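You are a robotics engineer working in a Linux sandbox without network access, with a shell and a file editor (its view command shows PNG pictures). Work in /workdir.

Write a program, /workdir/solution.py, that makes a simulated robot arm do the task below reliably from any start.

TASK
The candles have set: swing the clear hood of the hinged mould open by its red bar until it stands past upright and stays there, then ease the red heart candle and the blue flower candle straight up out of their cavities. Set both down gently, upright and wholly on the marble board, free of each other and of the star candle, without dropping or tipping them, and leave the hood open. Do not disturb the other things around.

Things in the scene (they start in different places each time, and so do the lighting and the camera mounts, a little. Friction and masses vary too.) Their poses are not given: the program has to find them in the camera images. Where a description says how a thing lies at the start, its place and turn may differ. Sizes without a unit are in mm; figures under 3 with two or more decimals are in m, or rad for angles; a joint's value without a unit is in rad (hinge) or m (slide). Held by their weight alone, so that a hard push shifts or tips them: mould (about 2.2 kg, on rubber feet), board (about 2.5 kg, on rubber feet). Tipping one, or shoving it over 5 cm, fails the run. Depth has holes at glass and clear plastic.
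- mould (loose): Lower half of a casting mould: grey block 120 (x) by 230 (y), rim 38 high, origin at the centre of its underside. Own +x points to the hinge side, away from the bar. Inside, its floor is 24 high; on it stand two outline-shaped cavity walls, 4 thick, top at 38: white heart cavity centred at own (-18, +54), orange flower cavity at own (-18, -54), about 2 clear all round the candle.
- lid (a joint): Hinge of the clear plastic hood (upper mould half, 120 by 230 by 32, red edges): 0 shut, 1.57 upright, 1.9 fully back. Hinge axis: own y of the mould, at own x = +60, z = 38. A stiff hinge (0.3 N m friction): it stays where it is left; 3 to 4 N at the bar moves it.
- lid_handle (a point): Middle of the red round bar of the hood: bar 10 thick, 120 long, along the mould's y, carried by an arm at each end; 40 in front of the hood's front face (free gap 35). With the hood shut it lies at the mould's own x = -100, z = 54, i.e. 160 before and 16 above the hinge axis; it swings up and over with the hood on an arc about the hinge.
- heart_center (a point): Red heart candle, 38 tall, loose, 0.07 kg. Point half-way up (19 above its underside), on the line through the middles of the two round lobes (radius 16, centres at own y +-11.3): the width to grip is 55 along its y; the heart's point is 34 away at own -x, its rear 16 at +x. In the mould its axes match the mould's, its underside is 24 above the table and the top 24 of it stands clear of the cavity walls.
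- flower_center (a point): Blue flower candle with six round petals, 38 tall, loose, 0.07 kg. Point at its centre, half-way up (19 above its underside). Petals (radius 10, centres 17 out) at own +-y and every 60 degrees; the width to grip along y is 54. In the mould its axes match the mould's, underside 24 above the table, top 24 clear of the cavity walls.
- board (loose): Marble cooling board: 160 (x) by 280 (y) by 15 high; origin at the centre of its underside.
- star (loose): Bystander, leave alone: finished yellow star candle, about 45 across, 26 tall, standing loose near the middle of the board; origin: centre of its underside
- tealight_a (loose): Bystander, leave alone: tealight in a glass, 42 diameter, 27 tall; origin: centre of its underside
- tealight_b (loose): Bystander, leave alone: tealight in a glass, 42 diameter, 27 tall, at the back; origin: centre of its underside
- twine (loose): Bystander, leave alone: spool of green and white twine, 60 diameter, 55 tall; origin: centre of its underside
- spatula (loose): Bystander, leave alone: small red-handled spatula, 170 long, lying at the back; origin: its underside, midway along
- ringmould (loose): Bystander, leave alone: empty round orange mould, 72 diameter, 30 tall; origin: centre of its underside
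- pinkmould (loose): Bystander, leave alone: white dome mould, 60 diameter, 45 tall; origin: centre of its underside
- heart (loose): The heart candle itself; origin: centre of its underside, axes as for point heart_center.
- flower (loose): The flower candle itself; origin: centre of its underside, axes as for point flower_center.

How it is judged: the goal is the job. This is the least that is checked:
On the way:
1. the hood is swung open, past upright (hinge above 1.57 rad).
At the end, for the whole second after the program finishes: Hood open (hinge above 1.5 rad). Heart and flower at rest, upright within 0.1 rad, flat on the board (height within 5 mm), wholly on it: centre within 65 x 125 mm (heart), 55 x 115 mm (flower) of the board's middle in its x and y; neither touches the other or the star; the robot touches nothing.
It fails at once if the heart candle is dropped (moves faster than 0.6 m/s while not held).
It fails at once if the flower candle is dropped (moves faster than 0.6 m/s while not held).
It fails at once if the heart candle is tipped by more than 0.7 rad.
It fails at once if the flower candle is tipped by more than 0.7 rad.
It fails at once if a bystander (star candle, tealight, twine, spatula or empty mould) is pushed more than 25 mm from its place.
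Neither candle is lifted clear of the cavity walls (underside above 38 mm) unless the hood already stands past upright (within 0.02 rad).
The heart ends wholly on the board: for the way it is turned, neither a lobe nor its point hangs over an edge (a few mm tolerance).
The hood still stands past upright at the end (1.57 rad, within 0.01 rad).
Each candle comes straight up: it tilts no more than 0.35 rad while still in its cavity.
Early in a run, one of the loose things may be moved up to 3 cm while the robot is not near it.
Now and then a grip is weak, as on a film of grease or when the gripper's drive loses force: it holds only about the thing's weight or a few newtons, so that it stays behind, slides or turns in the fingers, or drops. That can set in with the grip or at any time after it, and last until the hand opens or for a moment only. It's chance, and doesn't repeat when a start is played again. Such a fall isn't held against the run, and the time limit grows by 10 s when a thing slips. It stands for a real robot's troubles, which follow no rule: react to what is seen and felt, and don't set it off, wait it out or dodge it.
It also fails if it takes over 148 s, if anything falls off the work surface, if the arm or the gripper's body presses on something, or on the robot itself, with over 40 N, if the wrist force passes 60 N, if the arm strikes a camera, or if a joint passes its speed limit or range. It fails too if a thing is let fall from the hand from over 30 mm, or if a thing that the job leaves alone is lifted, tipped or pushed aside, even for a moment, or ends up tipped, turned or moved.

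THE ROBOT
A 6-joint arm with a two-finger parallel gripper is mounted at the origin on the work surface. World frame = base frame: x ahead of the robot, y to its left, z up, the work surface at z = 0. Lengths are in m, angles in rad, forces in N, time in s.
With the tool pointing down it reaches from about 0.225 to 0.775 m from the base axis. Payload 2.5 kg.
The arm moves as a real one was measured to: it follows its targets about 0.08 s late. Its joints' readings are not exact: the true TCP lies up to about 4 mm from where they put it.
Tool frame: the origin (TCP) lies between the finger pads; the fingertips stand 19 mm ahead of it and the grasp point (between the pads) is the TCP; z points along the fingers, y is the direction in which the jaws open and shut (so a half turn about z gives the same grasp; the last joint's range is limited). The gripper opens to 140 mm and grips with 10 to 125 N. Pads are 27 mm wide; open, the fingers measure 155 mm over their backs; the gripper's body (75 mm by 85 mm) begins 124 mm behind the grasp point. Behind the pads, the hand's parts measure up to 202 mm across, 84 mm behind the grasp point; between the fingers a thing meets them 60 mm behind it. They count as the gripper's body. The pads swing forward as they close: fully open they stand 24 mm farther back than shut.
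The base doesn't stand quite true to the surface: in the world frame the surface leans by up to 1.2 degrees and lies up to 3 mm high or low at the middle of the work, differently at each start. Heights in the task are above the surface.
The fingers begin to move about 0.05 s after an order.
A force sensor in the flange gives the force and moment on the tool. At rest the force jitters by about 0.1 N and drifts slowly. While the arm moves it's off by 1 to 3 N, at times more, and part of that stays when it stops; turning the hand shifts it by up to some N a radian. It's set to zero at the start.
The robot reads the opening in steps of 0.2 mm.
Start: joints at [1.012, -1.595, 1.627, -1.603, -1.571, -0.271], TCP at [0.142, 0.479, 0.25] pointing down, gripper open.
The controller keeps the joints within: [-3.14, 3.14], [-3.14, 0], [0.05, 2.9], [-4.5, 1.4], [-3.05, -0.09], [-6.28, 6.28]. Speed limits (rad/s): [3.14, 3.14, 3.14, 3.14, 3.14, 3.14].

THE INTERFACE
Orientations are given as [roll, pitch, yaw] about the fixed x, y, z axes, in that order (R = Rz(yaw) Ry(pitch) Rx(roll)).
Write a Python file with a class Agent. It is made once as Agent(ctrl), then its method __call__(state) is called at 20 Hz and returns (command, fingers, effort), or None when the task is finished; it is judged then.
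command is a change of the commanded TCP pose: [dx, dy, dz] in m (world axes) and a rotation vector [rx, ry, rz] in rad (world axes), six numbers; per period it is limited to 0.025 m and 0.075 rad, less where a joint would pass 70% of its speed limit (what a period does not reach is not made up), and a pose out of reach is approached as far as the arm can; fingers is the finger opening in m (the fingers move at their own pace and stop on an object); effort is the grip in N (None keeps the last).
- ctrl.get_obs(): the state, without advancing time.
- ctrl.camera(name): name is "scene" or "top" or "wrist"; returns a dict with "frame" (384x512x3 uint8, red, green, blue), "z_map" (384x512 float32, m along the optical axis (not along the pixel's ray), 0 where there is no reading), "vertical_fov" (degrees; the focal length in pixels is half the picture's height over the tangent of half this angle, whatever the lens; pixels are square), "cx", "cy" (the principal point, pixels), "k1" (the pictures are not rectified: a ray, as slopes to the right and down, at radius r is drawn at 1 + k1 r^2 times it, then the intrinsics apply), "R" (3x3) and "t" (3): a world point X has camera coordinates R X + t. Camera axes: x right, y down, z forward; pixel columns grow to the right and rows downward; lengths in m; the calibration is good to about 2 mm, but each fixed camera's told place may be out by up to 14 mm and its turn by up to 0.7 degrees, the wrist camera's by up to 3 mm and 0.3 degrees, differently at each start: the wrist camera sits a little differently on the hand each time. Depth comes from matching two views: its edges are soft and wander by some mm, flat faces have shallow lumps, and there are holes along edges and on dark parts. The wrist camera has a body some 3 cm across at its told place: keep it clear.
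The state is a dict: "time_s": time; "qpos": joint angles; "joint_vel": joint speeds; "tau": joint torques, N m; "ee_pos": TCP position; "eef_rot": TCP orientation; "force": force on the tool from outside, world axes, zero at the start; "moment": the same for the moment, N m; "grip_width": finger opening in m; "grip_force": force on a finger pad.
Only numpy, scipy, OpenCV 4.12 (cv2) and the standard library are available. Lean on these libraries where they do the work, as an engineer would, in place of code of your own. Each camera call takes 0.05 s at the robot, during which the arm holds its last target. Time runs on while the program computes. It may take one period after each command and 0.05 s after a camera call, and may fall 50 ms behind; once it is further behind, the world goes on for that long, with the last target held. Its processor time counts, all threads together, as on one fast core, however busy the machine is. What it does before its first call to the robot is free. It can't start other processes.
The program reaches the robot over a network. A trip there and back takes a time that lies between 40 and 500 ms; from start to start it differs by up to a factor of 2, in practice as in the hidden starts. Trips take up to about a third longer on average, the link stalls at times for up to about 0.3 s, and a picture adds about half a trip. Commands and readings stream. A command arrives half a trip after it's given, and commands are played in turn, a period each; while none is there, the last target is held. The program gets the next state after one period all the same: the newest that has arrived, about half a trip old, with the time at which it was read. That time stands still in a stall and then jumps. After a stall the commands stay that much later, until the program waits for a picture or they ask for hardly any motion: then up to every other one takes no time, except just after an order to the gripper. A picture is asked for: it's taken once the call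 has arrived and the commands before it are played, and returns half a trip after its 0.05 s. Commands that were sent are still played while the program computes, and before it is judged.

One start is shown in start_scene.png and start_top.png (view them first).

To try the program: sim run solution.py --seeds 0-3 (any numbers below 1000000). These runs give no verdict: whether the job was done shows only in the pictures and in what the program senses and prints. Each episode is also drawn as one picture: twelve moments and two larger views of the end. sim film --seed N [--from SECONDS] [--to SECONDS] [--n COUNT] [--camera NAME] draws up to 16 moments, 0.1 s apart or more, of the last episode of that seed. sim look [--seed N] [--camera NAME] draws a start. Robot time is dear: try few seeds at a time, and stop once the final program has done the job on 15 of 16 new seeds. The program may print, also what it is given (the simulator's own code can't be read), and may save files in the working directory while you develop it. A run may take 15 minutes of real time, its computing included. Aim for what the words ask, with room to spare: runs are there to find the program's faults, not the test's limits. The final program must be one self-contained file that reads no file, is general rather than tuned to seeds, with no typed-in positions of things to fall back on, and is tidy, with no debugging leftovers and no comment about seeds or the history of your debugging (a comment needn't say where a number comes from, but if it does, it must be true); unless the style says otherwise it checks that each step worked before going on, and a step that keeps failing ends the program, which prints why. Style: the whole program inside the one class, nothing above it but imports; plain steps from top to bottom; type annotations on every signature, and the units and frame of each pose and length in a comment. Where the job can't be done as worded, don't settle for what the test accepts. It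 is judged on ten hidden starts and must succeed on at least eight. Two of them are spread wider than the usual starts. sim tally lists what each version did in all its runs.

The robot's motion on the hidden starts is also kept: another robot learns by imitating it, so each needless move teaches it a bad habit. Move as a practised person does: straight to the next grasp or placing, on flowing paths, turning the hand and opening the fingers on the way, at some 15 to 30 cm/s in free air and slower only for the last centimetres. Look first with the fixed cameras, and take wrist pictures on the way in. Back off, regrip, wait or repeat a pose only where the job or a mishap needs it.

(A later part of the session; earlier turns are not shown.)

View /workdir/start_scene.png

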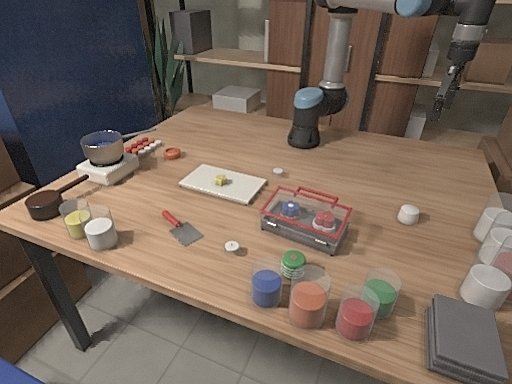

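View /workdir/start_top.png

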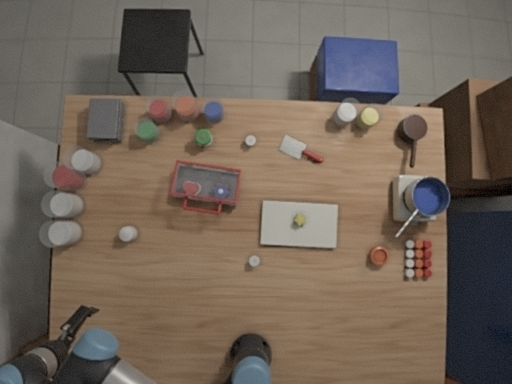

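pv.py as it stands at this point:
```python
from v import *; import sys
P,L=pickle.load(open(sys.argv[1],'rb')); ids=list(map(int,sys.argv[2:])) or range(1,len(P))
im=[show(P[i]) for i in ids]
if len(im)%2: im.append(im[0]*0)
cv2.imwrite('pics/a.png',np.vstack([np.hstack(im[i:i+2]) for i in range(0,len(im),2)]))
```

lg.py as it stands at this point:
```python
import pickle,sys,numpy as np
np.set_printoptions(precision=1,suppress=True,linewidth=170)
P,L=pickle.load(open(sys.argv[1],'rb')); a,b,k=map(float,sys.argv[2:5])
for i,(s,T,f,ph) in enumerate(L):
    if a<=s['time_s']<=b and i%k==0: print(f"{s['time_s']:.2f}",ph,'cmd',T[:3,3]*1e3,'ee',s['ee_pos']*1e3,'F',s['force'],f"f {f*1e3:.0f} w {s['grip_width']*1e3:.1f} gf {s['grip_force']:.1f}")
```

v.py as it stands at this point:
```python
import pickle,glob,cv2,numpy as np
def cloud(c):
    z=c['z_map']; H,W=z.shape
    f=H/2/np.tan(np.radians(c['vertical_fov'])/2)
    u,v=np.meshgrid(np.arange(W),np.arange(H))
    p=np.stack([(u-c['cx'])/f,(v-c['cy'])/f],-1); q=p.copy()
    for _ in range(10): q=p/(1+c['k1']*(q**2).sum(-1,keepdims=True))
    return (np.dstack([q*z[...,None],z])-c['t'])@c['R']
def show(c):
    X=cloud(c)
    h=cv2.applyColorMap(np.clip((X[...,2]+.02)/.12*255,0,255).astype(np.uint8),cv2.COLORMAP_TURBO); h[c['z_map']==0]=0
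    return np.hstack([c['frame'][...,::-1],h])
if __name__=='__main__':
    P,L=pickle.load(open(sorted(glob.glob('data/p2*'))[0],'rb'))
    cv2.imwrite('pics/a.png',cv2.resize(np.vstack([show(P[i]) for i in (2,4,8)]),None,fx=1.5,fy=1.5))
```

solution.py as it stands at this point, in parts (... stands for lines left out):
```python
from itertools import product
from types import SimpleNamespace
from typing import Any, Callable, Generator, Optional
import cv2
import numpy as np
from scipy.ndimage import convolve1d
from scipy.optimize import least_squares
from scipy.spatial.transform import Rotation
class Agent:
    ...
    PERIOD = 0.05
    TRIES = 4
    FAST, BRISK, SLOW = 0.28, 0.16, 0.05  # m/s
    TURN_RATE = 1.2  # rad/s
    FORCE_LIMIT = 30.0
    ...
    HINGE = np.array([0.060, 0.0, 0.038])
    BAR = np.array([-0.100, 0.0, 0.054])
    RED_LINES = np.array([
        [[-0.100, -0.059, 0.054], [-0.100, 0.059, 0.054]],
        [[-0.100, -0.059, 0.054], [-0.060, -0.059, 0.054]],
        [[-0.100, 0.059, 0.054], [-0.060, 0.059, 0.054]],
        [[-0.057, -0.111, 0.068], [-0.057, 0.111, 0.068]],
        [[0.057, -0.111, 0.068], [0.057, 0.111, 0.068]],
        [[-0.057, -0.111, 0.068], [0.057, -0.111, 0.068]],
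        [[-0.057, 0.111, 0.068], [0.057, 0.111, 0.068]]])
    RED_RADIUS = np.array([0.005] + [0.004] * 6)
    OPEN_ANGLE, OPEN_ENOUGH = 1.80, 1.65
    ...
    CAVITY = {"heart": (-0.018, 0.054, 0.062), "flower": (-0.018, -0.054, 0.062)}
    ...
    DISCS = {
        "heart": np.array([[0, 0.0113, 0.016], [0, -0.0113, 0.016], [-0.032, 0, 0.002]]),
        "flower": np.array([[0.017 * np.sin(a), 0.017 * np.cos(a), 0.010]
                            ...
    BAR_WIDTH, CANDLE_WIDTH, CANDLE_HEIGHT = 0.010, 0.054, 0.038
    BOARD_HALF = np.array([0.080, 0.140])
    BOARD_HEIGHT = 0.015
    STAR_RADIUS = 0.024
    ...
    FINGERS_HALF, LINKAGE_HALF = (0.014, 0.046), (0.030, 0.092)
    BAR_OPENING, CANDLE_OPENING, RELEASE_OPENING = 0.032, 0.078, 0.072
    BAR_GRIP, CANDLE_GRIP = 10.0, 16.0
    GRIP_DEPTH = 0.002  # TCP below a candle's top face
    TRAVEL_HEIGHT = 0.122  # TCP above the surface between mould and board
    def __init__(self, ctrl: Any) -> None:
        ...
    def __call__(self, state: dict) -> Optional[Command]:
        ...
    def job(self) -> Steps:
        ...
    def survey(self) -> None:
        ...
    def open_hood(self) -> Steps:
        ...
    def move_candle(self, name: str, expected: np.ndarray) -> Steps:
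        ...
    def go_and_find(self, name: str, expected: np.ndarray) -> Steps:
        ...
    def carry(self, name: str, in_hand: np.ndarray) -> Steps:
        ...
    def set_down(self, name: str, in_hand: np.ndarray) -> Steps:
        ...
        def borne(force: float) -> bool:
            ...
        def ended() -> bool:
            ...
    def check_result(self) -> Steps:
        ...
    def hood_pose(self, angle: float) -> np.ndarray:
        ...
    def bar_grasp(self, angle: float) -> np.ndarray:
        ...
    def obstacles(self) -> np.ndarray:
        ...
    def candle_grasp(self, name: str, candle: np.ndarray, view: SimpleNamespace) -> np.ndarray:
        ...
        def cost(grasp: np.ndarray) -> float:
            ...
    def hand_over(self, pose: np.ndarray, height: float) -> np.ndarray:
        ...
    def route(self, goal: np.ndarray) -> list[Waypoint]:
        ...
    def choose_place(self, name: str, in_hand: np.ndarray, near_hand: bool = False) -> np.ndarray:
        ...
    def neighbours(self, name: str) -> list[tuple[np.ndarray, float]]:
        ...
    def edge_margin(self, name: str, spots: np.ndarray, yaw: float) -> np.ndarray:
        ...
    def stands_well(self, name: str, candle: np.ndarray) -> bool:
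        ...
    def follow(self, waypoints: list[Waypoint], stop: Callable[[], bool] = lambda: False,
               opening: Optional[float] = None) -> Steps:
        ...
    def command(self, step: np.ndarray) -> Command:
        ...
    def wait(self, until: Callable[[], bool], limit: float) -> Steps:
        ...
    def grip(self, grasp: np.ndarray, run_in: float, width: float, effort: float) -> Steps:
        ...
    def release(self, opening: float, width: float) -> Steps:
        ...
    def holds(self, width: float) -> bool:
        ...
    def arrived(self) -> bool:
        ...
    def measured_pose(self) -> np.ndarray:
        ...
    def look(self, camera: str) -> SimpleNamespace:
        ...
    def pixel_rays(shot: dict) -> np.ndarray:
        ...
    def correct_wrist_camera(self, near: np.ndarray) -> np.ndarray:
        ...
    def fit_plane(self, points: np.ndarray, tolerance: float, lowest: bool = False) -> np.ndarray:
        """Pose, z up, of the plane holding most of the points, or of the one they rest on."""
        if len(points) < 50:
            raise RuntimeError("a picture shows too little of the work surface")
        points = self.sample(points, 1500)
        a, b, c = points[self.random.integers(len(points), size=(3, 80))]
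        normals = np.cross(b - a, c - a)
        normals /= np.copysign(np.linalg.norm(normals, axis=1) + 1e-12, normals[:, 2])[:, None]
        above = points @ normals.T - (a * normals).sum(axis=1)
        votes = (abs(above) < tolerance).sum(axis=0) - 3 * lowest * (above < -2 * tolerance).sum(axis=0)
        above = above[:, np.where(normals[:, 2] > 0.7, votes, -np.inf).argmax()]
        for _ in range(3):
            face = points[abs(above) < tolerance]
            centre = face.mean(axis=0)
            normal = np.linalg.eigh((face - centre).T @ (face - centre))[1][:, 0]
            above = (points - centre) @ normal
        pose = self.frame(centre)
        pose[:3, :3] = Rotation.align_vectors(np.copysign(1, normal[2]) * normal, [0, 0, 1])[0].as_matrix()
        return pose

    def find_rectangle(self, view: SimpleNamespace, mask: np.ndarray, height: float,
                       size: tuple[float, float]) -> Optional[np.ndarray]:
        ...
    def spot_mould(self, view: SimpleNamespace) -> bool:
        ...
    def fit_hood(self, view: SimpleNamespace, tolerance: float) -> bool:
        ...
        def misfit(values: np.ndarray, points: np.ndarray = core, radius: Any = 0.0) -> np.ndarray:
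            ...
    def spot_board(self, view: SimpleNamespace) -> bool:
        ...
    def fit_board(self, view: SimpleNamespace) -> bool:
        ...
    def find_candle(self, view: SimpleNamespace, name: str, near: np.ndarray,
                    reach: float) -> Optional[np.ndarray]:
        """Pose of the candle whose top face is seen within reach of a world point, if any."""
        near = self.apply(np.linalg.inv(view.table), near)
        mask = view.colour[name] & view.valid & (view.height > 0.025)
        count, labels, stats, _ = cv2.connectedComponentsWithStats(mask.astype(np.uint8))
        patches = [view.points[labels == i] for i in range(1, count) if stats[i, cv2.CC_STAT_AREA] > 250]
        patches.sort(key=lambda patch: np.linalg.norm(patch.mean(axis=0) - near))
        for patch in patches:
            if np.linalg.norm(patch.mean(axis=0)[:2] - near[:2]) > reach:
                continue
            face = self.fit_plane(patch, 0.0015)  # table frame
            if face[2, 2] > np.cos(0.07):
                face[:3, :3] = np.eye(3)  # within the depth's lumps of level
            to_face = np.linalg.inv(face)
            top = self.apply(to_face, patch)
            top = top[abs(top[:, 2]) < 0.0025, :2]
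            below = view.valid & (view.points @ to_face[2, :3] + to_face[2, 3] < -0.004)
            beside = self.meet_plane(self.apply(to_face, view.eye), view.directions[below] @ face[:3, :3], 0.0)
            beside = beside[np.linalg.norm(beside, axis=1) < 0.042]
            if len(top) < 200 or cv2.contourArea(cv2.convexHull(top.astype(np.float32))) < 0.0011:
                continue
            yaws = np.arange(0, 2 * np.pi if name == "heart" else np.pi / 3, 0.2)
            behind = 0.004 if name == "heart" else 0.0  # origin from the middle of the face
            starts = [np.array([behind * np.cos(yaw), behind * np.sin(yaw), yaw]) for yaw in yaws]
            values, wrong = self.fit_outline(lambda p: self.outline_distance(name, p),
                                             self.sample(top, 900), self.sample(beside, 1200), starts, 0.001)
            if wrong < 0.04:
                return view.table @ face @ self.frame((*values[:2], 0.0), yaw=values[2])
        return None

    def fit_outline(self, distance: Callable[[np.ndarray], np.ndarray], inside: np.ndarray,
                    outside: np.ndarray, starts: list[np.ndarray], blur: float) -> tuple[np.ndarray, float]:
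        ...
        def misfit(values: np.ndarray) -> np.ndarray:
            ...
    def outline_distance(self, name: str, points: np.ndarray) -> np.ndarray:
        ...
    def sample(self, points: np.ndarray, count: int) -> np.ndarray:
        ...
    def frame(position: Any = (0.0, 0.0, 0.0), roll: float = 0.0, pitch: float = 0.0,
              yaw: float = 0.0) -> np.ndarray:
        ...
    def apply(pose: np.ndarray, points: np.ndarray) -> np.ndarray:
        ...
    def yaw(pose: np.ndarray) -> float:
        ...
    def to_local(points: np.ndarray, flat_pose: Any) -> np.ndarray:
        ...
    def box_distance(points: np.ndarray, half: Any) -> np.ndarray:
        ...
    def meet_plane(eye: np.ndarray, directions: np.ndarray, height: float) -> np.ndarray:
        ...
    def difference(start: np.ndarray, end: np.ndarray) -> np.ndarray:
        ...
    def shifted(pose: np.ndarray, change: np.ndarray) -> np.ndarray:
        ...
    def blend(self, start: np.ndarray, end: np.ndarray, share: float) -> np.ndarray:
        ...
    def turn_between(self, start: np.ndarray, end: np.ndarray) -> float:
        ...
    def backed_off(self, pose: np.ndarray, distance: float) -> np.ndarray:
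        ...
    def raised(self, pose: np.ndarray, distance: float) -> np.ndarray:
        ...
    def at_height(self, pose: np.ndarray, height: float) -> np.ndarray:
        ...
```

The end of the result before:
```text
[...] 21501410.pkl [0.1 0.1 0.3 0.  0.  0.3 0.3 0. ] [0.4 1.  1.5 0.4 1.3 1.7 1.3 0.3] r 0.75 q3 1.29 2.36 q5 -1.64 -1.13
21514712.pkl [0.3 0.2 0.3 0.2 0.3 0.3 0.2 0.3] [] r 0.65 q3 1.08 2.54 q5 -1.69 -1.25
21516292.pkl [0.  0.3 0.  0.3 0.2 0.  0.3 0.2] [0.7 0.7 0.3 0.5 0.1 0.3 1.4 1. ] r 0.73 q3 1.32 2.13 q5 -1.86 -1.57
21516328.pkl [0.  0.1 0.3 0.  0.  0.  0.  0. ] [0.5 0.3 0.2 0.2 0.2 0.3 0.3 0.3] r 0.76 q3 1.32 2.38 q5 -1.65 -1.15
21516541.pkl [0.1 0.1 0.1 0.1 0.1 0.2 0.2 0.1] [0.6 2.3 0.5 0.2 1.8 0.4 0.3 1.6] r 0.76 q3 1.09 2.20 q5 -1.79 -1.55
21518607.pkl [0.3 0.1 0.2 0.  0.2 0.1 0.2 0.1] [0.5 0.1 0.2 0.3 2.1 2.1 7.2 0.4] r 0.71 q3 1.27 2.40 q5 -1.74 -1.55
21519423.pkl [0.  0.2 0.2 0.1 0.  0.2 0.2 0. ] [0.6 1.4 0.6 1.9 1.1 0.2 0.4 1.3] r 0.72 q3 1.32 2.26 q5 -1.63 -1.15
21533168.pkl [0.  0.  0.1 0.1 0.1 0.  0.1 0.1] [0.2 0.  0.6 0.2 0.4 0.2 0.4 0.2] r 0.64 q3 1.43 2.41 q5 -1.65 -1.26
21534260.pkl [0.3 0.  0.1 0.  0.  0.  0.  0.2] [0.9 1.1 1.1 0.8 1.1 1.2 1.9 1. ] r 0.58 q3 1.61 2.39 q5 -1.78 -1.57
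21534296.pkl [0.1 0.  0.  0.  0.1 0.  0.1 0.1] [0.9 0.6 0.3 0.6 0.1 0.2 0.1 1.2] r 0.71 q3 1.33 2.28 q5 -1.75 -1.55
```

```bash
cd /workdir; sed -i 's/a,d,w={.*}.get/a,d,w={0:(int(1+3*s.k),16,.046),2:(int(8+8*s.k),5,.060),3:(int(34+10*s.k),5,.060)}.get/' inj.txt; cat solution.py wrap.txt inj.txt > inject.py; sim run inject.py --seeds 13-14
```

```text
seed 13: ran (91.34 s, 1.76 s of it while the program computed)
  peaks (forces smoothed over 0.04 s; joint_speed as a share of its limit): {'wrist_N': 53.37, 'joint_speed': 0.48}
  printed:
    0.4 hood True [ 0.534 -0.122  0.005] -0.15 0.172 shift 0.0
    0.4 board True [0.589 0.206 0.023] 2.88 d [-1.  1.  0.] star [17.  0.]
    3.8 hood True [ 0.518 -0.131 -0.   ] -0.15 0.199 shift 1.1
    5.6 INJECT 0 2
    8.0 hood True [ 0.517 -0.127 -0.002] -0.16 0.188 shift 1.1
    The hood is not seen to be open; going to the bar again.
    10.5 hood True [ 0.516 -0.131 -0.   ] -0.16 0.2 shift 1.9
    15.3 hood True [ 0.519 -0.129 -0.002] -0.15 1.739 shift 1.9
    18.0 heart mould [-16.9  53.1  64.3] yaw 0.02 tilt 0.005
    20.0 INJECT 2 10
    The heart slipped; looking for it.
    23.1 heart mould [-15.3  51.5  64.5] yaw -0.04 tilt 0.004
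    23.1 board True [0.574 0.193 0.017] 2.89 d [ 2. -4. -0.] star [21.  0.]
    26.7 INJECT 3 37
    The heart slipped; looking for it.
    29.5 heart board [-19.3 -86.4  37.3] yaw 0.32 tilt 0.794
    29.5 board True [0.575 0.194 0.019] 2.89 d [1. 2. 2.] star [24.  0.]
    33.9 board True [0.576 0.192 0.019] 2.88 d [ 2. -2. -0.] star [24. -0.]
    33.9 heart None
    36.6 placed [  5. -90.]
    39.8 flower mould [-16.5 -55.2  64.3] yaw 1.05 tilt 0.005
    44.0 board True [0.576 0.192 0.018] 2.87 d [-1. -0. -1.] star [24. -0.]
    44.0 flower hand [-0.7 -1.4 -1.7] yaw 2.1 tilt 0.005
    46.5 placed [ 0. 90.]
    48.1 board True [0.575 0.192 0.017] 2.87 d [-0.  0. -0.] star [24. -0.]
    48.1 heart board [ -7.6 -81.7  34.9] yaw -3.03 tilt 0.778
    The heart does not stand well; moving it.
    49.8 heart board [   6.3 -106.4   38.1] yaw -2.19 tilt 0.791
    55.0 board True [0.577 0.192 0.019] 2.87 d [ 2. -1.  1.] star [24. -0.]
    55.0 heart hand [-2.8 -4.3  3.3] yaw -3.12 tilt 0.005
    57.8 placed [ -0. -85.]
    59.4 board True [0.577 0.191 0.019] 2.87 d [ 0. -1. -0.] star [24. -0.]
    59.4 flower board [-0.1 88.7 38. ] yaw -1.99 tilt 0.005
    59.4 heart board [  3.6 -85.8  34.2] yaw 0.55 tilt 0.789
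    The heart does not stand well; moving it.
    60.6 heart board [  7.  -89.1  36. ] yaw 0.12 tilt 0.777
    65.2 board True [0.577 0.191 0.019] 2.87 d [-1.  0.  0.] star [24. -0.]
    65.2 heart None
    67.9 placed [  0. -90.]
    69.6 board True [0.577 0.191 0.019] 2.87 d [ 0. -1. -0.] star [24. -0.]
    69.6 flower board [-0.2 88.6 37.9] yaw -1.98 tilt 0.005
    69.6 heart board [  4.5 -70.9  36.3] yaw 2.35 tilt 0.782
    The heart does not stand well; moving it.
    70.9 heart board [  4.6 -70.5  35.6] yaw 2.36 tilt 0.787
    76.2 board True [0.577 0.191 0.019] 2.87 d [-0.  1.  0.] star [24. -0.]
    76.2 heart hand [-0.8  4.2  5.3] yaw 3.0 tilt 0.005
    78.9 placed [ -0. -95.]
    80.6 board True [0.578 0.191 0.019] 2.87 d [ 0. -0. -0.] star [24. -0.]
    80.6 flower board [-0.1 88.5 37.9] yaw -1.97 tilt 0.005
    80.6 heart board [  4.  -88.7  36. ] yaw 0.23 tilt 0.797
    The heart does not stand well; moving it.
    81.7 heart board [ -3.8 -94.   36.1] yaw -2.18 tilt 0.791
    86.8 board True [0.579 0.189 0.019] 2.86 d [ 2. -2. -0.] star [24. -0.]
    86.8 heart hand [-2.2 -5.1  3.4] yaw -3.12 tilt 0.005
    89.7 placed [  0. -85.]
    Stopped: the candles do not stay well placed on the board
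    /workdir/data/r_21556005.pkl
    {'': 3, 'grip2': 3, 'held2': 6, 'grip4': 3, 'held4': 19, 'grip6': 6, 'held6': 7, 'grip7': 7, 'held7': 7, 'free': 7, 'grip9': 48, 'held9': 20, 'set9': 52, 'grip11': 6, 'held11': 7, 'set11': 8, 'grip14': 46, 'held14': 15, 'set14': 34, 'grip17': 29, 'held17': 9, 'set17': 51, 'grip20': 42, 'held20': 7, 'set20': 31, 'grip23': 53, 'held23': 18, 'set23': 33}
seed 14: stopped at 92.34 s: the force at the wrist passed 60 N (92.34 s, 1.68 s of it while the program computed)
  peaks (forces smoothed over 0.04 s; joint_speed as a share of its limit): {'wrist_N': 60.17, 'joint_speed': 0.58}
  printed:
    0.4 hood True [ 0.485 -0.283  0.005] 0.06 0.188 shift 0.0
    0.4 board True [0.627 0.128 0.017] 0.12 d [ 0. -0.  0.] star [1. 0.]
    4.7 hood True [ 0.479 -0.293 -0.002] 0.06 0.233 shift 0.2
    6.6 INJECT 0 3
    9.0 hood True [ 0.504 -0.286 -0.006] 0.04 1.268 shift 0.2
    The hood is not seen to be open; going to the bar again.
    11.0 hood True [ 0.495 -0.294 -0.   ] 0.05 1.298 shift 0.8
    14.8 hood True [ 0.505 -0.286 -0.006] 0.04 1.755 shift 0.8
    17.7 heart mould [-12.9  54.4  63.7] yaw 0.01 tilt 0.005
    19.9 INJECT 2 14
    The heart slipped; looking for it.
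    23.7 heart mould [-12.3  55.1  64.2] yaw 0.0 tilt 0.006
    23.7 board True [0.626 0.112 0.011] 0.11 d [-11.  -5.  -0.] star [3. 5.]
    27.9 INJECT 3 42
    The heart slipped; looking for it.
    31.1 heart board [-1.9 15.6 42.8] yaw 2.61 tilt 0.772
    31.1 board True [0.63  0.113 0.015] 0.1 d [4. 1. 4.] star [3. 5.]
    33.5 grip fail 0.045540000000000004
    The heart was not gripped; taking it again.
    36.4 heart board [-2.5 21.6 35.2] yaw 2.98 tilt 0.781
    36.4 board True [0.63  0.113 0.015] 0.1 d [-0.  0. -1.] star [33.  2.]
    40.9 board True [0.633 0.115 0.015] 0.1 d [3. 2. 1.] star [33.  2.]
    40.9 heart None
    43.7 placed [-5. 90.]
    47.5 flower mould [-11.9 -54.3  63.7] yaw 0.03 tilt 0.004
    52.4 board True [0.631 0.115 0.014] 0.11 d [-1. -0. -1.] star [33.  2.]
    52.4 flower hand [ 0.3 -1.7 -2. ] yaw -3.11 tilt 0.009
    55.1 placed [  0. -90.]
    56.9 board True [0.631 0.116 0.014] 0.1 d [-0.  1. -0.] star [36.  2.]
    56.9 heart None
    58.8 heart board [-6.2 70.1 38.4] yaw -0.85 tilt 0.794
    58.8 board True [0.633 0.115 0.015] 0.1 d [ 2. -0.  2.] star [36.  2.]
    The heart does not stand well; moving it.
    60.0 heart board [-16.1  74.9  36.1] yaw 3.03 tilt 0.778
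    64.5 board True [0.634 0.116 0.015] 0.1 d [1. 1. 0.] star [36.  2.]
    64.5 heart None
    67.4 placed [ 0. 90.]
    69.2 board True [0.634 0.117 0.015] 0.1 d [ 0.  0. -0.] star [36.  2.]
    69.2 flower board [ -0.  -89.2  38. ] yaw -0.08 tilt 0.011
    69.2 heart board [-12.3  75.4  36.4] yaw 3.01 tilt 0.785
    The heart does not stand well; moving it.
    70.6 heart board [-6.3 76.5 40.4] yaw 0.71 tilt 0.777
    73.1 grip fail 0.04232
    The heart was not gripped; taking it again.
    76.3 heart board [-3.6 69.9 36.4] yaw -0.88 tilt 0.781
    76.3 board True [0.634 0.117 0.015] 0.1 d [-0. -0. -0.] star [37.  2.]
    81.7 board True [0.637 0.119 0.015] 0.09 d [2. 2. 0.] star [37.  2.]
    81.7 heart hand [11.2  2.5 10.4] yaw -2.75 tilt 0.475
    84.8 placed [-15.  90.]
    86.7 board True [0.637 0.119 0.016] 0.1 d [0. 0. 0.] star [37.  3.]
    86.7 flower None
    88.5 flower board [ -1.3 -90.1  36.2] yaw -0.09 tilt 0.009
    88.5 board True [0.636 0.119 0.014] 0.09 d [-1.  0. -2.] star [37.  3.]
    88.5 heart board [-28.6  60.   34.6] yaw -2.77 tilt 0.794
    The heart does not stand well; moving it.
    90.2 heart board [-19.1  60.3  37.6] yaw -0.43 tilt 0.775
seed 13 drawn, picture: /workdir/pics/film_19_13.png
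seed 14 drawn, picture: /workdir/pics/film_19_14.png
2 run
```

```bash
cd /workdir; ls -t data | head -2; python3 pv.py data/r_21556005.pkl 8 9 12 13; python3 lg.py data/r_21556005.pkl 26.4 28.6 3
```

View /workdir/pics/a.png

```text
r_21556005.pkl
r_21534296.pkl
26.43 held7 cmd [564.5 140.9 122.5] ee [526.5 -16.5 122.1] F [ 2.9 -3.7 -1.1] f 0 w 53.4 gf 16.1
26.63 held7 cmd [574.5 181.7 122.6] ee [539.6  37.9 122.2] F [ 3.6 -4.2 -0.9] f 0 w 53.4 gf 16.1
26.75 held7 cmd [584.4 222.6 122.8] ee [547.3  69.7 122.3] F [ 3.4 -5.4 -0.6] f 0 w 53.4 gf 16.1
26.89 held7 cmd [593.3 259.4 122.9] ee [556.7 108.2 122.4] F [ 4.3 -3.5 -0.7] f 0 w 53.4 gf 16.1
27.05 held7 cmd [597.6 277.1 122.9] ee [567.2 151.3 122.5] F [ 2.8 -3.9 -0.2] f 0 w 53.4 gf 16.1
27.20 held7 cmd [598.1 279.  122.9] ee [577.1 192.1 122.7] F [ 3.  -3.6 -0.1] f 0 w 54.3 gf 4.5
28.00 free cmd [598.1 279.  122.9] ee [598.1 279.  122.9] F [ 3.6 -3.8  0.7] f 78 w 0.0 gf 0.0
28.12 free cmd [598.1 279.  122.9] ee [598.1 279.  122.9] F [ 3.9 -3.8  0.9] f 78 w 0.0 gf 0.0
28.27 free cmd [598.1 279.  122.9] ee [598.1 279.  122.9] F [ 3.9 -3.7  0.8] f 78 w 0.9 gf 0.0
28.47 free cmd [598.1 279.  122.9] ee [598.1 279.  122.9] F [ 3.7 -3.7  0.6] f 78 w 49.5 gf 0.0
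```

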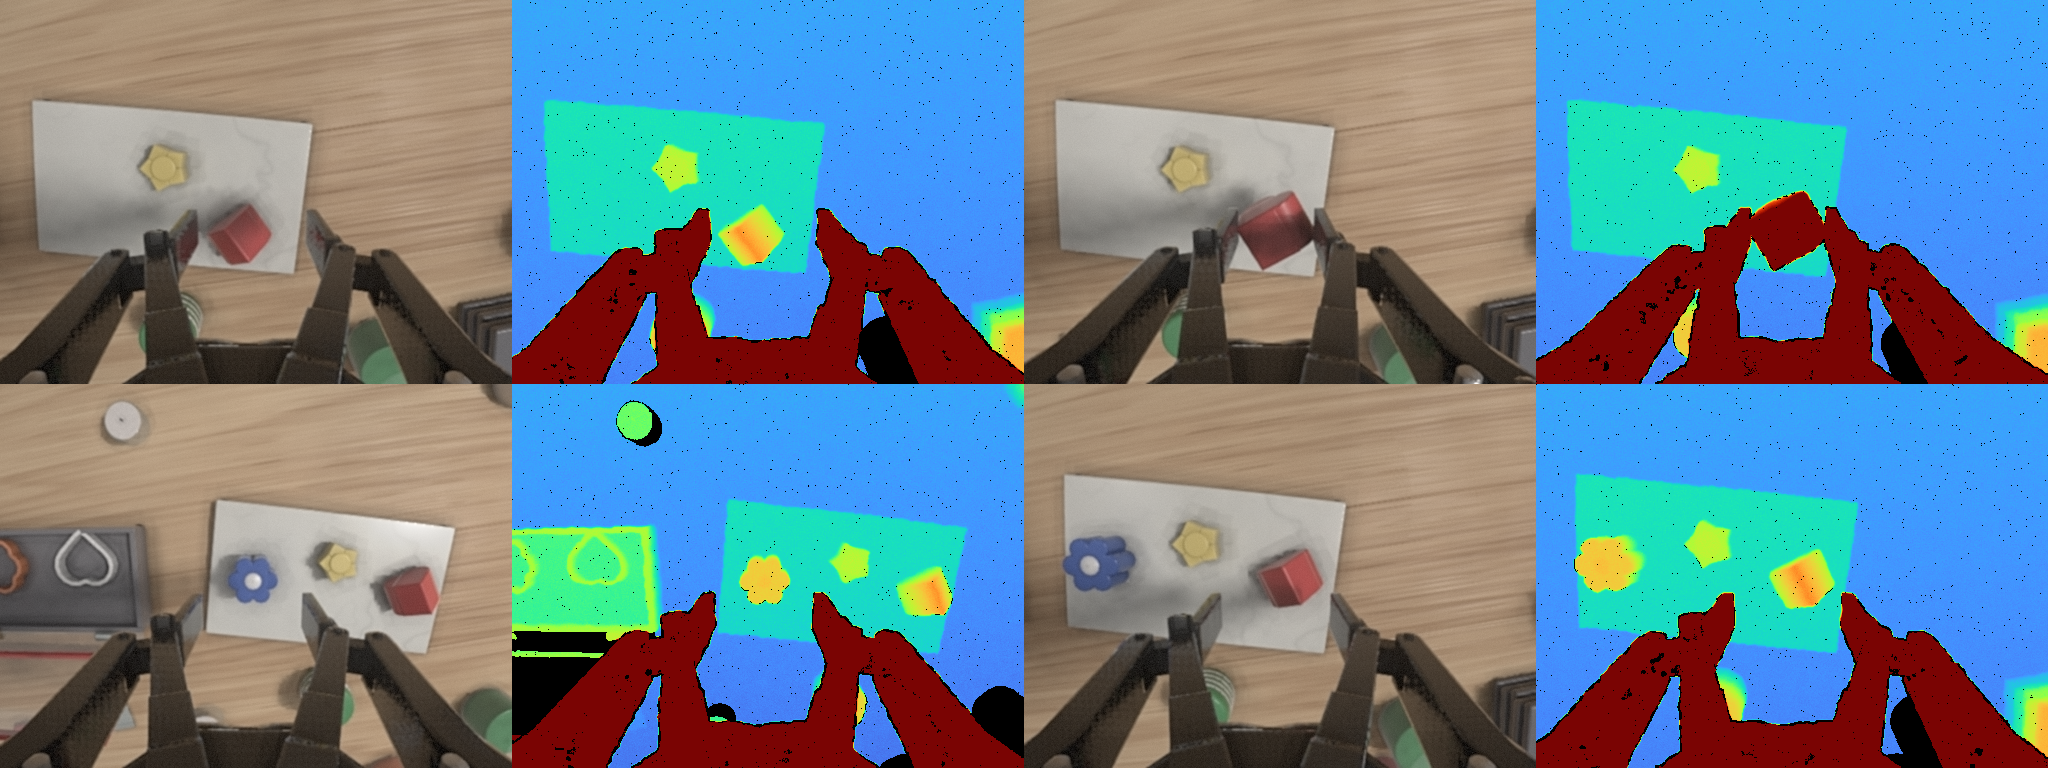

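```bash
cd /workdir; python3 - <<'E'
exec(open('ed.py').read())
rep('''            if face[2, 2] > np.cos(0.07):
''','''            if face[2, 2] < np.cos(0.55):
                continue  # the side of a fallen candle
            if face[2, 2] > np.cos(0.07):
''')
rep("normals[:, 2] > 0.7,","normals[:, 2] > 0.5,")
rep("< 0.0011:","< 0.0014:")
save()
E
cat > off4.py <<'E'
from v import *
import solution
class C:
    def camera(s,n): return s.c
    def get_obs(s): return s.c['st']
for f in sorted(glob.glob('data/r_*')):
    P,L=pickle.load(open(f,'rb')); c=C(); a=solution.Agent(c); o=''
    for p in P[2:]:
        if p['name']!='wrist' or p['fingers']==.032: continue
        c.c=p; a.fingers=p['fingers']; v=a.look('wrist')
        o+=' '+''.join(n[0] if a.find_candle(v,n,p['target'][:3,3],.06) is not None else '' for n in('heart','flower')).ljust(1,'-')
    print(f[-12:],o)
E
python3 off4.py; sed -n 1,345p solution.py; awk 'length>105{print FILENAME": "FNR": "length}' solution.py
```

```text
21485206.pkl  h h f f f
21500857.pkl  h h f f f
21501305.pkl  h h f f f
21501410.pkl  h h f f f
21514712.pkl 
21516292.pkl  h h f f f
21516328.pkl  h h f f f
21516541.pkl  h h f f f
21518607.pkl  h h f f f f
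21519423.pkl  h h f f f
21533168.pkl  h h f - - - -
21534260.pkl  h h f - - f f
21534296.pkl  h h f - - f f
21556005.pkl  h h - - - f f f - h - - - - - h - - h
from itertools import product
from types import SimpleNamespace
from typing import Any, Callable, Generator, Optional

import cv2
import numpy as np
from scipy.ndimage import convolve1d
from scipy.optimize import least_squares
from scipy.spatial.transform import Rotation


class Agent:
    """Opens the mould's hood and moves the heart and flower candles to the marble board.

    Lengths are in m, angles in rad, forces in N, times in s. A pose is a 4x4 matrix in the
    world frame unless a comment names another frame. The table frame of a picture is the
    world frame tipped onto the work surface as that picture sees it. A candle's pose has
    its origin on its top face, above the point between the lobes or petals.
    """

    Command = tuple[np.ndarray, float, float]
    Steps = Generator[Command, None, Any]
    Waypoint = tuple[np.ndarray, float]  # TCP pose, speed on the way to it (m/s)

    PERIOD = 0.05
    TRIES = 4
    FAST, BRISK, SLOW = 0.28, 0.16, 0.05  # m/s
    TURN_RATE = 1.2  # rad/s
    FORCE_LIMIT = 30.0

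    # Mould frame, hood shut: the hinge, the bar's middle, the red lines (bar, arms, top edges).
    HINGE = np.array([0.060, 0.0, 0.038])
    BAR = np.array([-0.100, 0.0, 0.054])
    RED_LINES = np.array([
        [[-0.100, -0.059, 0.054], [-0.100, 0.059, 0.054]],
        [[-0.100, -0.059, 0.054], [-0.060, -0.059, 0.054]],
        [[-0.100, 0.059, 0.054], [-0.060, 0.059, 0.054]],
        [[-0.057, -0.111, 0.068], [-0.057, 0.111, 0.068]],
        [[0.057, -0.111, 0.068], [0.057, 0.111, 0.068]],
        [[-0.057, -0.111, 0.068], [0.057, -0.111, 0.068]],
        [[-0.057, 0.111, 0.068], [0.057, 0.111, 0.068]]])
    RED_RADIUS = np.array([0.005] + [0.004] * 6)
    OPEN_ANGLE, OPEN_ENOUGH = 1.80, 1.65
    # Mould frame: the candles' top faces in their cavities.
    CAVITY = {"heart": (-0.018, 0.054, 0.062), "flower": (-0.018, -0.054, 0.062)}
    # Candle frame: discs (x, y, radius) that reach the candle's outline.
    DISCS = {
        "heart": np.array([[0, 0.0113, 0.016], [0, -0.0113, 0.016], [-0.032, 0, 0.002]]),
        "flower": np.array([[0.017 * np.sin(a), 0.017 * np.cos(a), 0.010]
                            for a in np.arange(6) * np.pi / 3] + [[0, 0, 0.017]])}
    BAR_WIDTH, CANDLE_WIDTH, CANDLE_HEIGHT = 0.010, 0.054, 0.038
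    BOARD_HALF = np.array([0.080, 0.140])
    BOARD_HEIGHT = 0.015
    STAR_RADIUS = 0.024

    # Tool frame: half sizes (x, y) of the hand opened for a candle, at the tips and higher up.
    FINGERS_HALF, LINKAGE_HALF = (0.014, 0.046), (0.030, 0.092)
    BAR_OPENING, CANDLE_OPENING, RELEASE_OPENING = 0.032, 0.078, 0.072
    BAR_GRIP, CANDLE_GRIP = 10.0, 16.0
    GRIP_DEPTH = 0.002  # TCP below a candle's top face
    TRAVEL_HEIGHT = 0.122  # TCP above the surface between mould and board

    def __init__(self, ctrl: Any) -> None:
        self.ctrl = ctrl
        self.state: dict = {}
        self.target = np.eye(4)  # commanded TCP pose
        self.fingers, self.effort = 0.14, self.BAR_GRIP
        self.camera_shift = 0.0  # error of the wrist camera's told place along tool y
        self.rays: dict[str, np.ndarray] = {}
        self.random = np.random.default_rng(0)
        self.mould, self.hood_angle = np.eye(4), 0.0
        self.board = np.eye(4)  # origin at the middle of its top face
        self.star = np.zeros(2)  # board frame
        self.tall_things = np.zeros((0, 3))  # world points that the hand's linkage could meet
        self.placed: dict[str, np.ndarray] = {}  # poses of the candles on the board
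        self.steps = self.job()

    def __call__(self, state: dict) -> Optional[Command]:
        self.state = state
        try:
            return next(self.steps, None)
        except RuntimeError as reason:
            print(f"Stopped: {reason}")
            return None

    # ------------------------------------------------------------------ the job

    def job(self) -> Steps:
        self.target = self.measured_pose()
        self.survey()
        yield from self.open_hood()
        for name in self.CAVITY:
            yield from self.move_candle(name, self.mould @ self.frame(self.CAVITY[name]))
        yield from self.check_result()
        print("Done: the hood is open and both candles stand on the board.")

    def survey(self) -> None:
        """Find the mould, the board, the star and the tall clutter from above."""
        for _ in range(self.TRIES):
            view = self.look("top")
            if self.spot_mould(view) and self.spot_board(view):
                tall = view.points[view.valid & (view.height > 0.085) & (view.height < 0.22)]
                tall = self.apply(view.table, tall)
                hood = (abs(self.apply(np.linalg.inv(self.mould), tall)[:, :2]) < 0.135).all(axis=1)
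                self.tall_things = tall[~hood]
                return
        raise RuntimeError("the mould and the board were not found from above")

    def open_hood(self) -> Steps:
        """Take the bar and lead it along its arc; the round bar turns between the pads."""
        self.fingers = self.BAR_OPENING
        standoff = 0.085
        for _ in range(self.TRIES + 1):
            above = self.backed_off(self.bar_grasp(self.hood_angle), standoff)
            yield from self.follow([(above, self.FAST)])
            rough = self.mould[:3, 3]
            if not self.fit_hood(self.look("wrist"), 0.003):
                print("The hood was not recognised; looking from farther back.")
                standoff += 0.04
                continue
            error = self.mould[:3, 3] - rough  # the top camera misplaces the rest alike
            self.board[:3, 3] += error
            self.tall_things += error
            if self.hood_angle > self.OPEN_ENOUGH:
                return

            if (yield from self.grip(self.bar_grasp(self.hood_angle), 0.045, self.BAR_WIDTH, self.BAR_GRIP)):
                angles = np.linspace(self.hood_angle, self.OPEN_ANGLE, 24)[1:]
                arc = [(self.bar_grasp(angle), min(self.SLOW * (1 + i), self.BRISK))
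                       for i, angle in enumerate(angles)]
                swung = yield from self.follow(arc, lambda: not self.holds(self.BAR_WIDTH))
                hand = self.apply(np.linalg.inv(self.mould), self.state["ee_pos"]) - self.HINGE
                self.hood_angle = self.OPEN_ANGLE if swung else np.arctan2(hand[2], -hand[0]) - 0.25

            self.fingers = self.BAR_OPENING
            yield from self.wait(lambda: False, 0.2)  # the fingers leave the bar
            mould = self.mould
            seen = self.fit_hood(self.look("scene"), 0.008)
            self.mould = mould  # only the angle is taken from the less exact camera
            yield from self.release(self.BAR_OPENING, self.BAR_WIDTH)
            if seen and self.hood_angle > self.OPEN_ENOUGH:
                return
            print("The hood is not seen to be open; going to the bar again.")
            yield from self.follow([(self.backed_off(self.target, 0.04), self.BRISK)])
        raise RuntimeError("the hood could not be swung open")

    def move_candle(self, name: str, expected: np.ndarray) -> Steps:
        """Bring a candle that is expected near the given pose to the board."""
        self.placed.pop(name, None)
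        for attempt in range(self.TRIES):
            candle, view = yield from self.go_and_find(name, expected)
            if attempt > 0 and self.fit_board(view) and self.stands_well(name, candle):
                self.placed[name] = candle
                return

            grasp = self.candle_grasp(name, candle, view)
            expected = candle
            if not (yield from self.grip(grasp, 0.035, self.CANDLE_WIDTH, self.CANDLE_GRIP)):
                print(f"The {name} was not gripped; taking it again.")
                continue

            in_hand = np.linalg.inv(grasp) @ candle
            if (yield from self.carry(name, in_hand)) and (yield from self.set_down(name, in_hand)):
                return
            print(f"The {name} slipped; looking for it.")
            expected = self.measured_pose() @ in_hand
        raise RuntimeError(f"the {name} could not be brought to the board")

    def go_and_find(self, name: str, expected: np.ndarray) -> Steps:
        """Bring the open hand over the expected pose; return the candle's pose and the picture."""
        if self.fingers == 0.0:
            yield from self.release(self.CANDLE_OPENING, self.CANDLE_WIDTH)
        cavity = self.mould @ self.frame(self.CAVITY[name])
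        for place, height in ((expected, self.TRAVEL_HEIGHT), (expected, 0.2), (cavity, 0.2)):
            above = self.hand_over(place, height)
            yield from self.follow(self.route(above), opening=self.CANDLE_OPENING)
            view = self.look("wrist")
            candle = self.find_candle(view, name, place[:3, 3], reach=1.2 * height)
            if candle is not None:
                return candle, view
        raise RuntimeError(f"the {name} is not to be seen standing upright")

    def carry(self, name: str, in_hand: np.ndarray) -> Steps:
        """Lift the candle straight out and take it over its place; in_hand is in the tool frame."""
        place = self.choose_place(name, in_hand)
        above = self.at_height(place @ np.linalg.inv(in_hand), self.TRAVEL_HEIGHT)
        lift = [(self.backed_off(self.target, 0.016), self.SLOW)]
        return (yield from self.follow(lift + self.route(above), lambda: not self.holds(self.CANDLE_WIDTH)))

    def set_down(self, name: str, in_hand: np.ndarray) -> Steps:
        """Look at the board and at how the candle is held, lower it until it stands, let go."""
        for _ in range(self.TRIES):
            view = self.look("wrist")
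            coloured = self.apply(view.table, view.points[view.valid & view.colour[name]])
            in_fingers = np.linalg.norm(coloured - self.target[:3, 3], axis=1) < 0.05
            if not self.holds(self.CANDLE_WIDTH) or in_fingers.sum() < 200:
                return False
            if self.fit_board(view):
                break
            print("The board was not recognised; looking from higher up.")
            yield from self.follow([(self.raised(self.target, 0.04), self.BRISK)])
        else:
            raise RuntimeError("the board is not where it was seen from above")
        candle = self.find_candle(view, name, self.target[:3, 3], reach=0.04)
        if candle is not None:
            in_hand = np.linalg.inv(self.measured_pose()) @ candle

        place = self.choose_place(name, in_hand, near_hand=True)
        landing = place @ np.linalg.inv(in_hand)
        hanging = self.state["force"][2]

        def borne(force: float) -> bool:
            return self.state["force"][2] - hanging > force

        def ended() -> bool:
            return borne(8.0) or not self.holds(self.CANDLE_WIDTH)

        descent = [(0.035, self.BRISK), (0.012, self.BRISK), (0.003, self.SLOW), (0.0004, 0.015)]
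        for _ in range(self.TRIES):
            gap = (np.linalg.inv(place) @ self.target @ in_hand)[2, 3]
            yield from self.follow([(self.raised(landing, height), speed)
                                    for height, speed in descent if height < gap - 0.001], ended)
            yield from self.wait(self.arrived, 1.2)
            gap = (np.linalg.inv(place) @ self.target @ in_hand)[2, 3]
            # A candle that has slid down in the fingers meets the board early.
            if gap < 0.0015 or (borne(6.0) and gap < 0.022) or not self.holds(self.CANDLE_WIDTH):
                break
        else:
            raise RuntimeError(f"something stops the {name} above the board")
        if not borne(2.0) and self.holds(self.CANDLE_WIDTH):
            yield from self.follow([(self.raised(self.target, -0.001), 0.015)])
        if not (yield from self.release(self.RELEASE_OPENING, self.CANDLE_WIDTH)):
            return False
        self.placed[name] = place
        return True

    def check_result(self) -> Steps:
        """Rise clear, see that both candles stand well, and put right one that does not."""
        for _ in range(self.TRIES):
            yield from self.follow([(self.at_height(self.target, 0.17), self.BRISK)])
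            view = self.look("wrist")
            self.fit_board(view)
            for name, expected in list(self.placed.items()):
                candle = self.find_candle(view, name, expected[:3, 3], reach=0.06)
                if candle is None:
                    candle, view = yield from self.go_and_find(name, expected)
                    self.fit_board(view)
                if not self.stands_well(name, candle):
                    print(f"The {name} does not stand well; moving it.")
                    yield from self.move_candle(name, candle)
                    break
            else:
                return
        raise RuntimeError("the candles do not stay well placed on the board")

    # ------------------------------------------------------------------ where the hand goes

    def hood_pose(self, angle: float) -> np.ndarray:
        """The hood's motion from shut to the given hinge angle, in the mould frame."""
        return self.frame(self.HINGE, pitch=angle) @ self.frame(-self.HINGE)

    def bar_grasp(self, angle: float) -> np.ndarray:
        """TCP pose on the bar at a hinge angle.

        The fingers lean toward the hinge: at first so that a pad lifts the bar rather than
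        shoves the mould, at the end to reach a far mould. They give way as the bar rolls.
        """
        reach = np.hypot(*self.mould[:2, 3])
        leans = np.clip(2.5 * (reach - 0.37), 0.2, 0.5), np.clip(2.0 * (reach - 0.5), 0.1, 0.45)
        lean = np.interp(angle, (0.0, self.OPEN_ANGLE), leans)
        depth = np.interp(angle - self.hood_angle, (0.0, 1.0), (0.003, -0.002))  # TCP beyond the bar
        bar = self.mould @ self.frame(self.apply(self.hood_pose(angle), self.BAR), pitch=-lean)
        return bar @ self.frame((0.0, 0.0, -depth), roll=np.pi, yaw=np.pi / 2)

    def obstacles(self) -> np.ndarray:
        """World points of the open hood and the clutter that the hand's linkage could meet."""
        lines = np.linspace(self.RED_LINES[:, 0], self.RED_LINES[:, 1], 10).reshape(-1, 3)
        return np.vstack([self.tall_things, self.apply(self.mould @ self.hood_pose(self.hood_angle), lines)])

    def candle_grasp(self, name: str, candle: np.ndarray, view: SimpleNamespace) -> np.ndarray:
        """TCP pose across two lobes or petals, with room for the fingers and the least turn."""
        around = self.apply(view.table, view.points[view.valid & (view.height < 0.075)][::3])

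        def cost(grasp: np.ndarray) -> float:
            x, y, z = self.apply(np.linalg.inv(grasp), around).T  # tool frame
            in_the_way = (abs(x) < 0.016) & (abs(abs(y) - 0.042) < 0.009) & (z < 0.016)
            tall = self.apply(np.linalg.inv(grasp), self.obstacles())[:, :2]
            in_the_way = in_the_way.sum() + 10 * (self.box_distance(tall, self.LINKAGE_HALF) < 0).sum()
            return self.turn_between(self.target, grasp) + 0.1 * in_the_way

        yaws = np.linspace(0, 2 * np.pi, 2 if name == "heart" else 6, endpoint=False)
        return min((candle @ self.frame((0, 0, -self.GRIP_DEPTH), roll=np.pi, yaw=yaw)
                    for yaw in yaws), key=cost)

    def hand_over(self, pose: np.ndarray, height: float) -> np.ndarray:
        """TCP pose at a height over the given pose: jaws along the hinge, camera off the hood."""
        x, y, _ = self.apply(np.linalg.inv(self.mould), pose[:3, 3])
        return self.mould @ self.frame((x, y, height), roll=np.pi, yaw=np.pi)

    def route(self, goal: np.ndarray) -> list[Waypoint]:
        """Waypoints up to travel height and on to the goal, round the front of the open hood."""
        to_mould = np.linalg.inv(self.mould)
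        height = (to_mould @ self.target)[2, 3]
        clear = self.target
        if height < self.TRAVEL_HEIGHT - 0.005:
            clear = self.at_height(self.target, self.TRAVEL_HEIGHT)
        start, end = (to_mould @ clear)[:3, 3], (to_mould @ goal)[:3, 3]  # mould frame
        if start[0] > 0.06 and abs(start[1]) < 0.06 and height > 0.16:  # still on the bar
            clear = self.backed_off(self.target, 0.04)
            over = self.mould @ self.frame((0.03, end[1] / 2, height + 0.03))
            over[:3, :3] = self.blend(clear, goal, 0.5)[:3, :3]
            return [(clear, self.BRISK), (over, self.FAST), (goal, self.FAST)]

        waypoints = [(clear, self.BRISK)]
        for side in np.array([-1, 1]) * np.sign(end[1] - start[1]):
            if (start[1] - 0.115 * side) * (end[1] - 0.115 * side) < 0:  # passes an end of the hood
                share = np.clip((0.19 * side - start[1]) / (end[1] - start[1]), 0, 1)
                corner = to_mould @ self.blend(clear, goal, share)
                corner[0, 3] = min(corner[0, 3], 0.0)
                waypoints.append((self.mould @ corner, self.FAST))
        return waypoints + [(goal, self.FAST)]

    def choose_place(self, name: str, in_hand: np.ndarray, near_hand: bool = False) -> np.ndarray:
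        """Candle pose on the board with room to the edges and for the hand.

        The first candle takes the end far from the mould, so that none passes over another.
        """
        to_board = np.linalg.inv(self.board)
        others = [pose for other, pose in self.placed.items() if other != name]
        end = -np.sign((to_board @ (others[0] if others else self.mould))[1, 3])
        wish = np.array([0.0, 0.09 * end])  # board frame
        usual = self.yaw(to_board @ self.hand_over(self.board, 0.0) @ in_hand)
        if near_hand:
            held = to_board @ self.target @ in_hand
            wish, usual = held[:2, 3], self.yaw(held)
        tall = self.apply(to_board, self.obstacles())[:, :2]  # board frame
        tall = tall[(abs(tall) < self.BOARD_HALF + 0.12).all(axis=1)]
        spots = np.array(list(product(np.arange(-0.04, 0.041, 0.005),
                                      end * np.arange(0.05, 0.106, 0.005))))  # board frame

        options = []
        for turn in (0.0, -0.4, 0.4, -0.8, 0.8, -1.2, 1.2):
            turned = self.frame(yaw=usual + turn)
            hand = (turned @ np.linalg.inv(in_hand))[:2, :2]
            room = self.edge_margin(name, spots, usual + turn)
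solution.py: 127: 109
solution.py: 188: 108
solution.py: 278: 109
solution.py: 353: 109
solution.py: 433: 106
solution.py: 547: 107
solution.py: 591: 110
solution.py: 596: 107
solution.py: 607: 109
solution.py: 668: 111
solution.py: 676: 109
solution.py: 682: 108
solution.py: 700: 108
```

```bash
cd /workdir; python3 - <<'E'
import pickle,glob,numpy as np
from scipy.spatial.transform import Rotation as R
np.set_printoptions(precision=1,suppress=True,linewidth=170)
for f in sorted(glob.glob('data/r_*'))[:10]:
    P,L=pickle.load(open(f,'rb')); o=[]
    for p in P:
        if p['name']=='wrist':
            s=p['st']; o.append((((-p['R'].T@p['t']-s['ee_pos'])@R.from_euler('xyz',s['eef_rot']).as_matrix())*1e3-[69.4,3.9,-205.5]))
    print(*o)
E
sed -n 345,420p solution.py
```

```text
[ 0.1 -0.3 -0.1] [-0.1  0.1 -0.1] [0.1 0.3 0.1] [ 0.  -0.5  0.1] [-0.1  0.7  0. ] [-0.   0.   0.5]
[ 0.4 -0.1 -0. ] [-0.1  0.1 -0.2] [-0.  -0.2  0. ] [0.1 0.6 0.1] [-0.1 -0.3 -0. ] [-0.   0.   0.5]
[ 0.4 -0.3 -0.3] [-0.1  0.2 -0.2] [-0.   0.6  0.1] [ 0.2 -0.8  0.1] [-0.2  0.9  0. ] [-0.   0.   0.1]
[ 0.8 -0.1 -0.1] [-0.1  0.1 -0.3] [-0.  -0.5  0. ] [0.2 0.8 0.2] [-0.2 -0.7 -0. ] [-0.   0.   0.4]
[ 0.8 -0.4 -0.3] [0.  0.  0.8] [0.  0.  0.8] [0.  0.  0.5] [0.  0.  0.6]
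[ 0.1 -0.1 -0. ] [-0.1  0.1 -0.2] [0.1 0.8 0.1] [ 0.  -0.5  0.1] [0.  0.5 0.1] [-0.   0.   0.3]
[ 0.8 -0.2 -0.2] [-0.1  0.2 -0.3] [ 0.  -0.2  0. ] [0.1 0.3 0.1] [-0.  -0.1 -0. ] [-0.   0.   0.1]
[ 0.2 -0.4 -0.3] [-0.1  0.1 -0.2] [0.3 0.3 0.2] [-0.  -0.7  0. ] [0.7 0.5 0.2] [-0.   0.   0.1]
[ 0.8 -0.  -0.5] [-0.1  0.1 -0.2] [0.1 0.9 0.2] [ 0.  -0.2  0. ] [ 0.  -0.2  0. ] [0.1 0.4 0.1] [-0.   0.   0.1]
[ 0.2 -0.   0. ] [-0.1  0.2 -0.3] [ 0.1 -0.4  0. ] [0.1 0.5 0.1] [ 0.  -0.5 -0. ] [-0.   0.   0.4]
            room = self.edge_margin(name, spots, usual + turn)
            for centre, radius in self.neighbours(name):
                seen = (centre - spots) @ hand
                room = np.minimum(room, self.box_distance(seen, self.FINGERS_HALF) - radius)
                room = np.minimum(room, np.linalg.norm(seen, axis=1) - 0.034 - radius)
            if len(tall):
                seen = (tall[None] - spots[:, None]) @ hand
                room = np.minimum(room, self.box_distance(seen, self.LINKAGE_HALF).min(axis=1))
            score = np.minimum(room, 0.016) - 0.008 * abs(turn) - 0.08 * np.linalg.norm(spots - wish, axis=1)
            best = score.argmax()
            options.append((score[best], room[best], spots[best], usual + turn))
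        _, room, spot, yaw = max(options, key=lambda option: option[0])
        if room < 0.003:
            raise RuntimeError(f"there is no room for the {name} on the board")
        return self.board @ self.frame((*spot, self.CANDLE_HEIGHT), yaw=yaw)

    def neighbours(self, name: str) -> list[tuple[np.ndarray, float]]:
        """Centres (board frame) and radii of the other things on the board."""
        to_board = np.linalg.inv(self.board)
        return [(self.star, self.STAR_RADIUS)] + [
            ((to_board @ pose)[:2, 3], 0.034) for other, pose in self.placed.items() if other != name]

    def edge_margin(self, name: str, spots: np.ndarray, yaw: float) -> np.ndarray:
        """How far inside the board's edges a candle stays at each spot (board frame)."""
        discs = self.DISCS[name]
        centres = spots[:, None] + discs[:, :2] @ self.frame(yaw=yaw)[:2, :2].T
        return (self.BOARD_HALF - abs(centres) - discs[:, 2:]).min(axis=(1, 2))

    def stands_well(self, name: str, candle: np.ndarray) -> bool:
        """Whether a candle is upright, flat and wholly on the board, and free of the others."""
        pose = np.linalg.inv(self.board) @ candle  # board frame
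        spot = pose[:2, 3]
        return bool(pose[2, 2] > np.cos(0.08) and abs(pose[2, 3] - self.CANDLE_HEIGHT) < 0.004
                    and self.edge_margin(name, spot[None], self.yaw(pose))[0] > 0.005
                    and (abs(spot) < self.BOARD_HALF - 0.029).all()
                    and all(self.outline_distance(name, self.to_local(centre, (*spot, self.yaw(pose))))
                            > radius + 0.004 for centre, radius in self.neighbours(name)))

    # ------------------------------------------------------------------ moving and gripping

    def follow(self, waypoints: list[Waypoint], stop: Callable[[], bool] = lambda: False,
               opening: Optional[float] = None) -> Steps:
        """Flow through the waypoints; return False if stop() or a hard push cut the move short.

        The fingers go to the given opening once the first waypoint is passed.
        """
        start = self.target
        poses, times = [start], [0.0]
        for pose, speed in waypoints:
            distance = np.linalg.norm(pose[:3, 3] - poses[-1][:3, 3])
            turn = self.turn_between(poses[-1], pose)
            times.append(times[-1] + max(distance / speed, turn / self.TURN_RATE, 1e-6))
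            poses.append(pose)
        knots = np.array([self.difference(start, pose) for pose in poses])
        clock = np.arange(-5, np.ceil(times[-1] / self.PERIOD) + 5) * self.PERIOD
        path = np.column_stack([np.interp(clock, times, column) for column in knots.T])
        window = np.hanning(11)
        path = convolve1d(path, window / window.sum(), axis=0, mode="nearest")

        step = np.zeros(6)
        resting = self.state["force"]
        for time, offset in zip(clock[2:], path[2:]):
            pushed = np.linalg.norm(self.state["force"] - resting) > self.FORCE_LIMIT
            if stop() or pushed:
                if np.linalg.norm(step[:3]) > self.SLOW * self.PERIOD and not pushed:
                    for share in (0.7, 0.4, 0.15):
                        yield self.command(share * step)
                return False
            if opening is not None and time >= times[1]:
                self.fingers = opening
            step = self.difference(self.target, self.shifted(start, offset))
            yield self.command(step)
        return True

    def command(self, step: np.ndarray) -> Command:
        """Book a change of the TCP pose (shift and rotation vector, world axes) and issue it."""
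```

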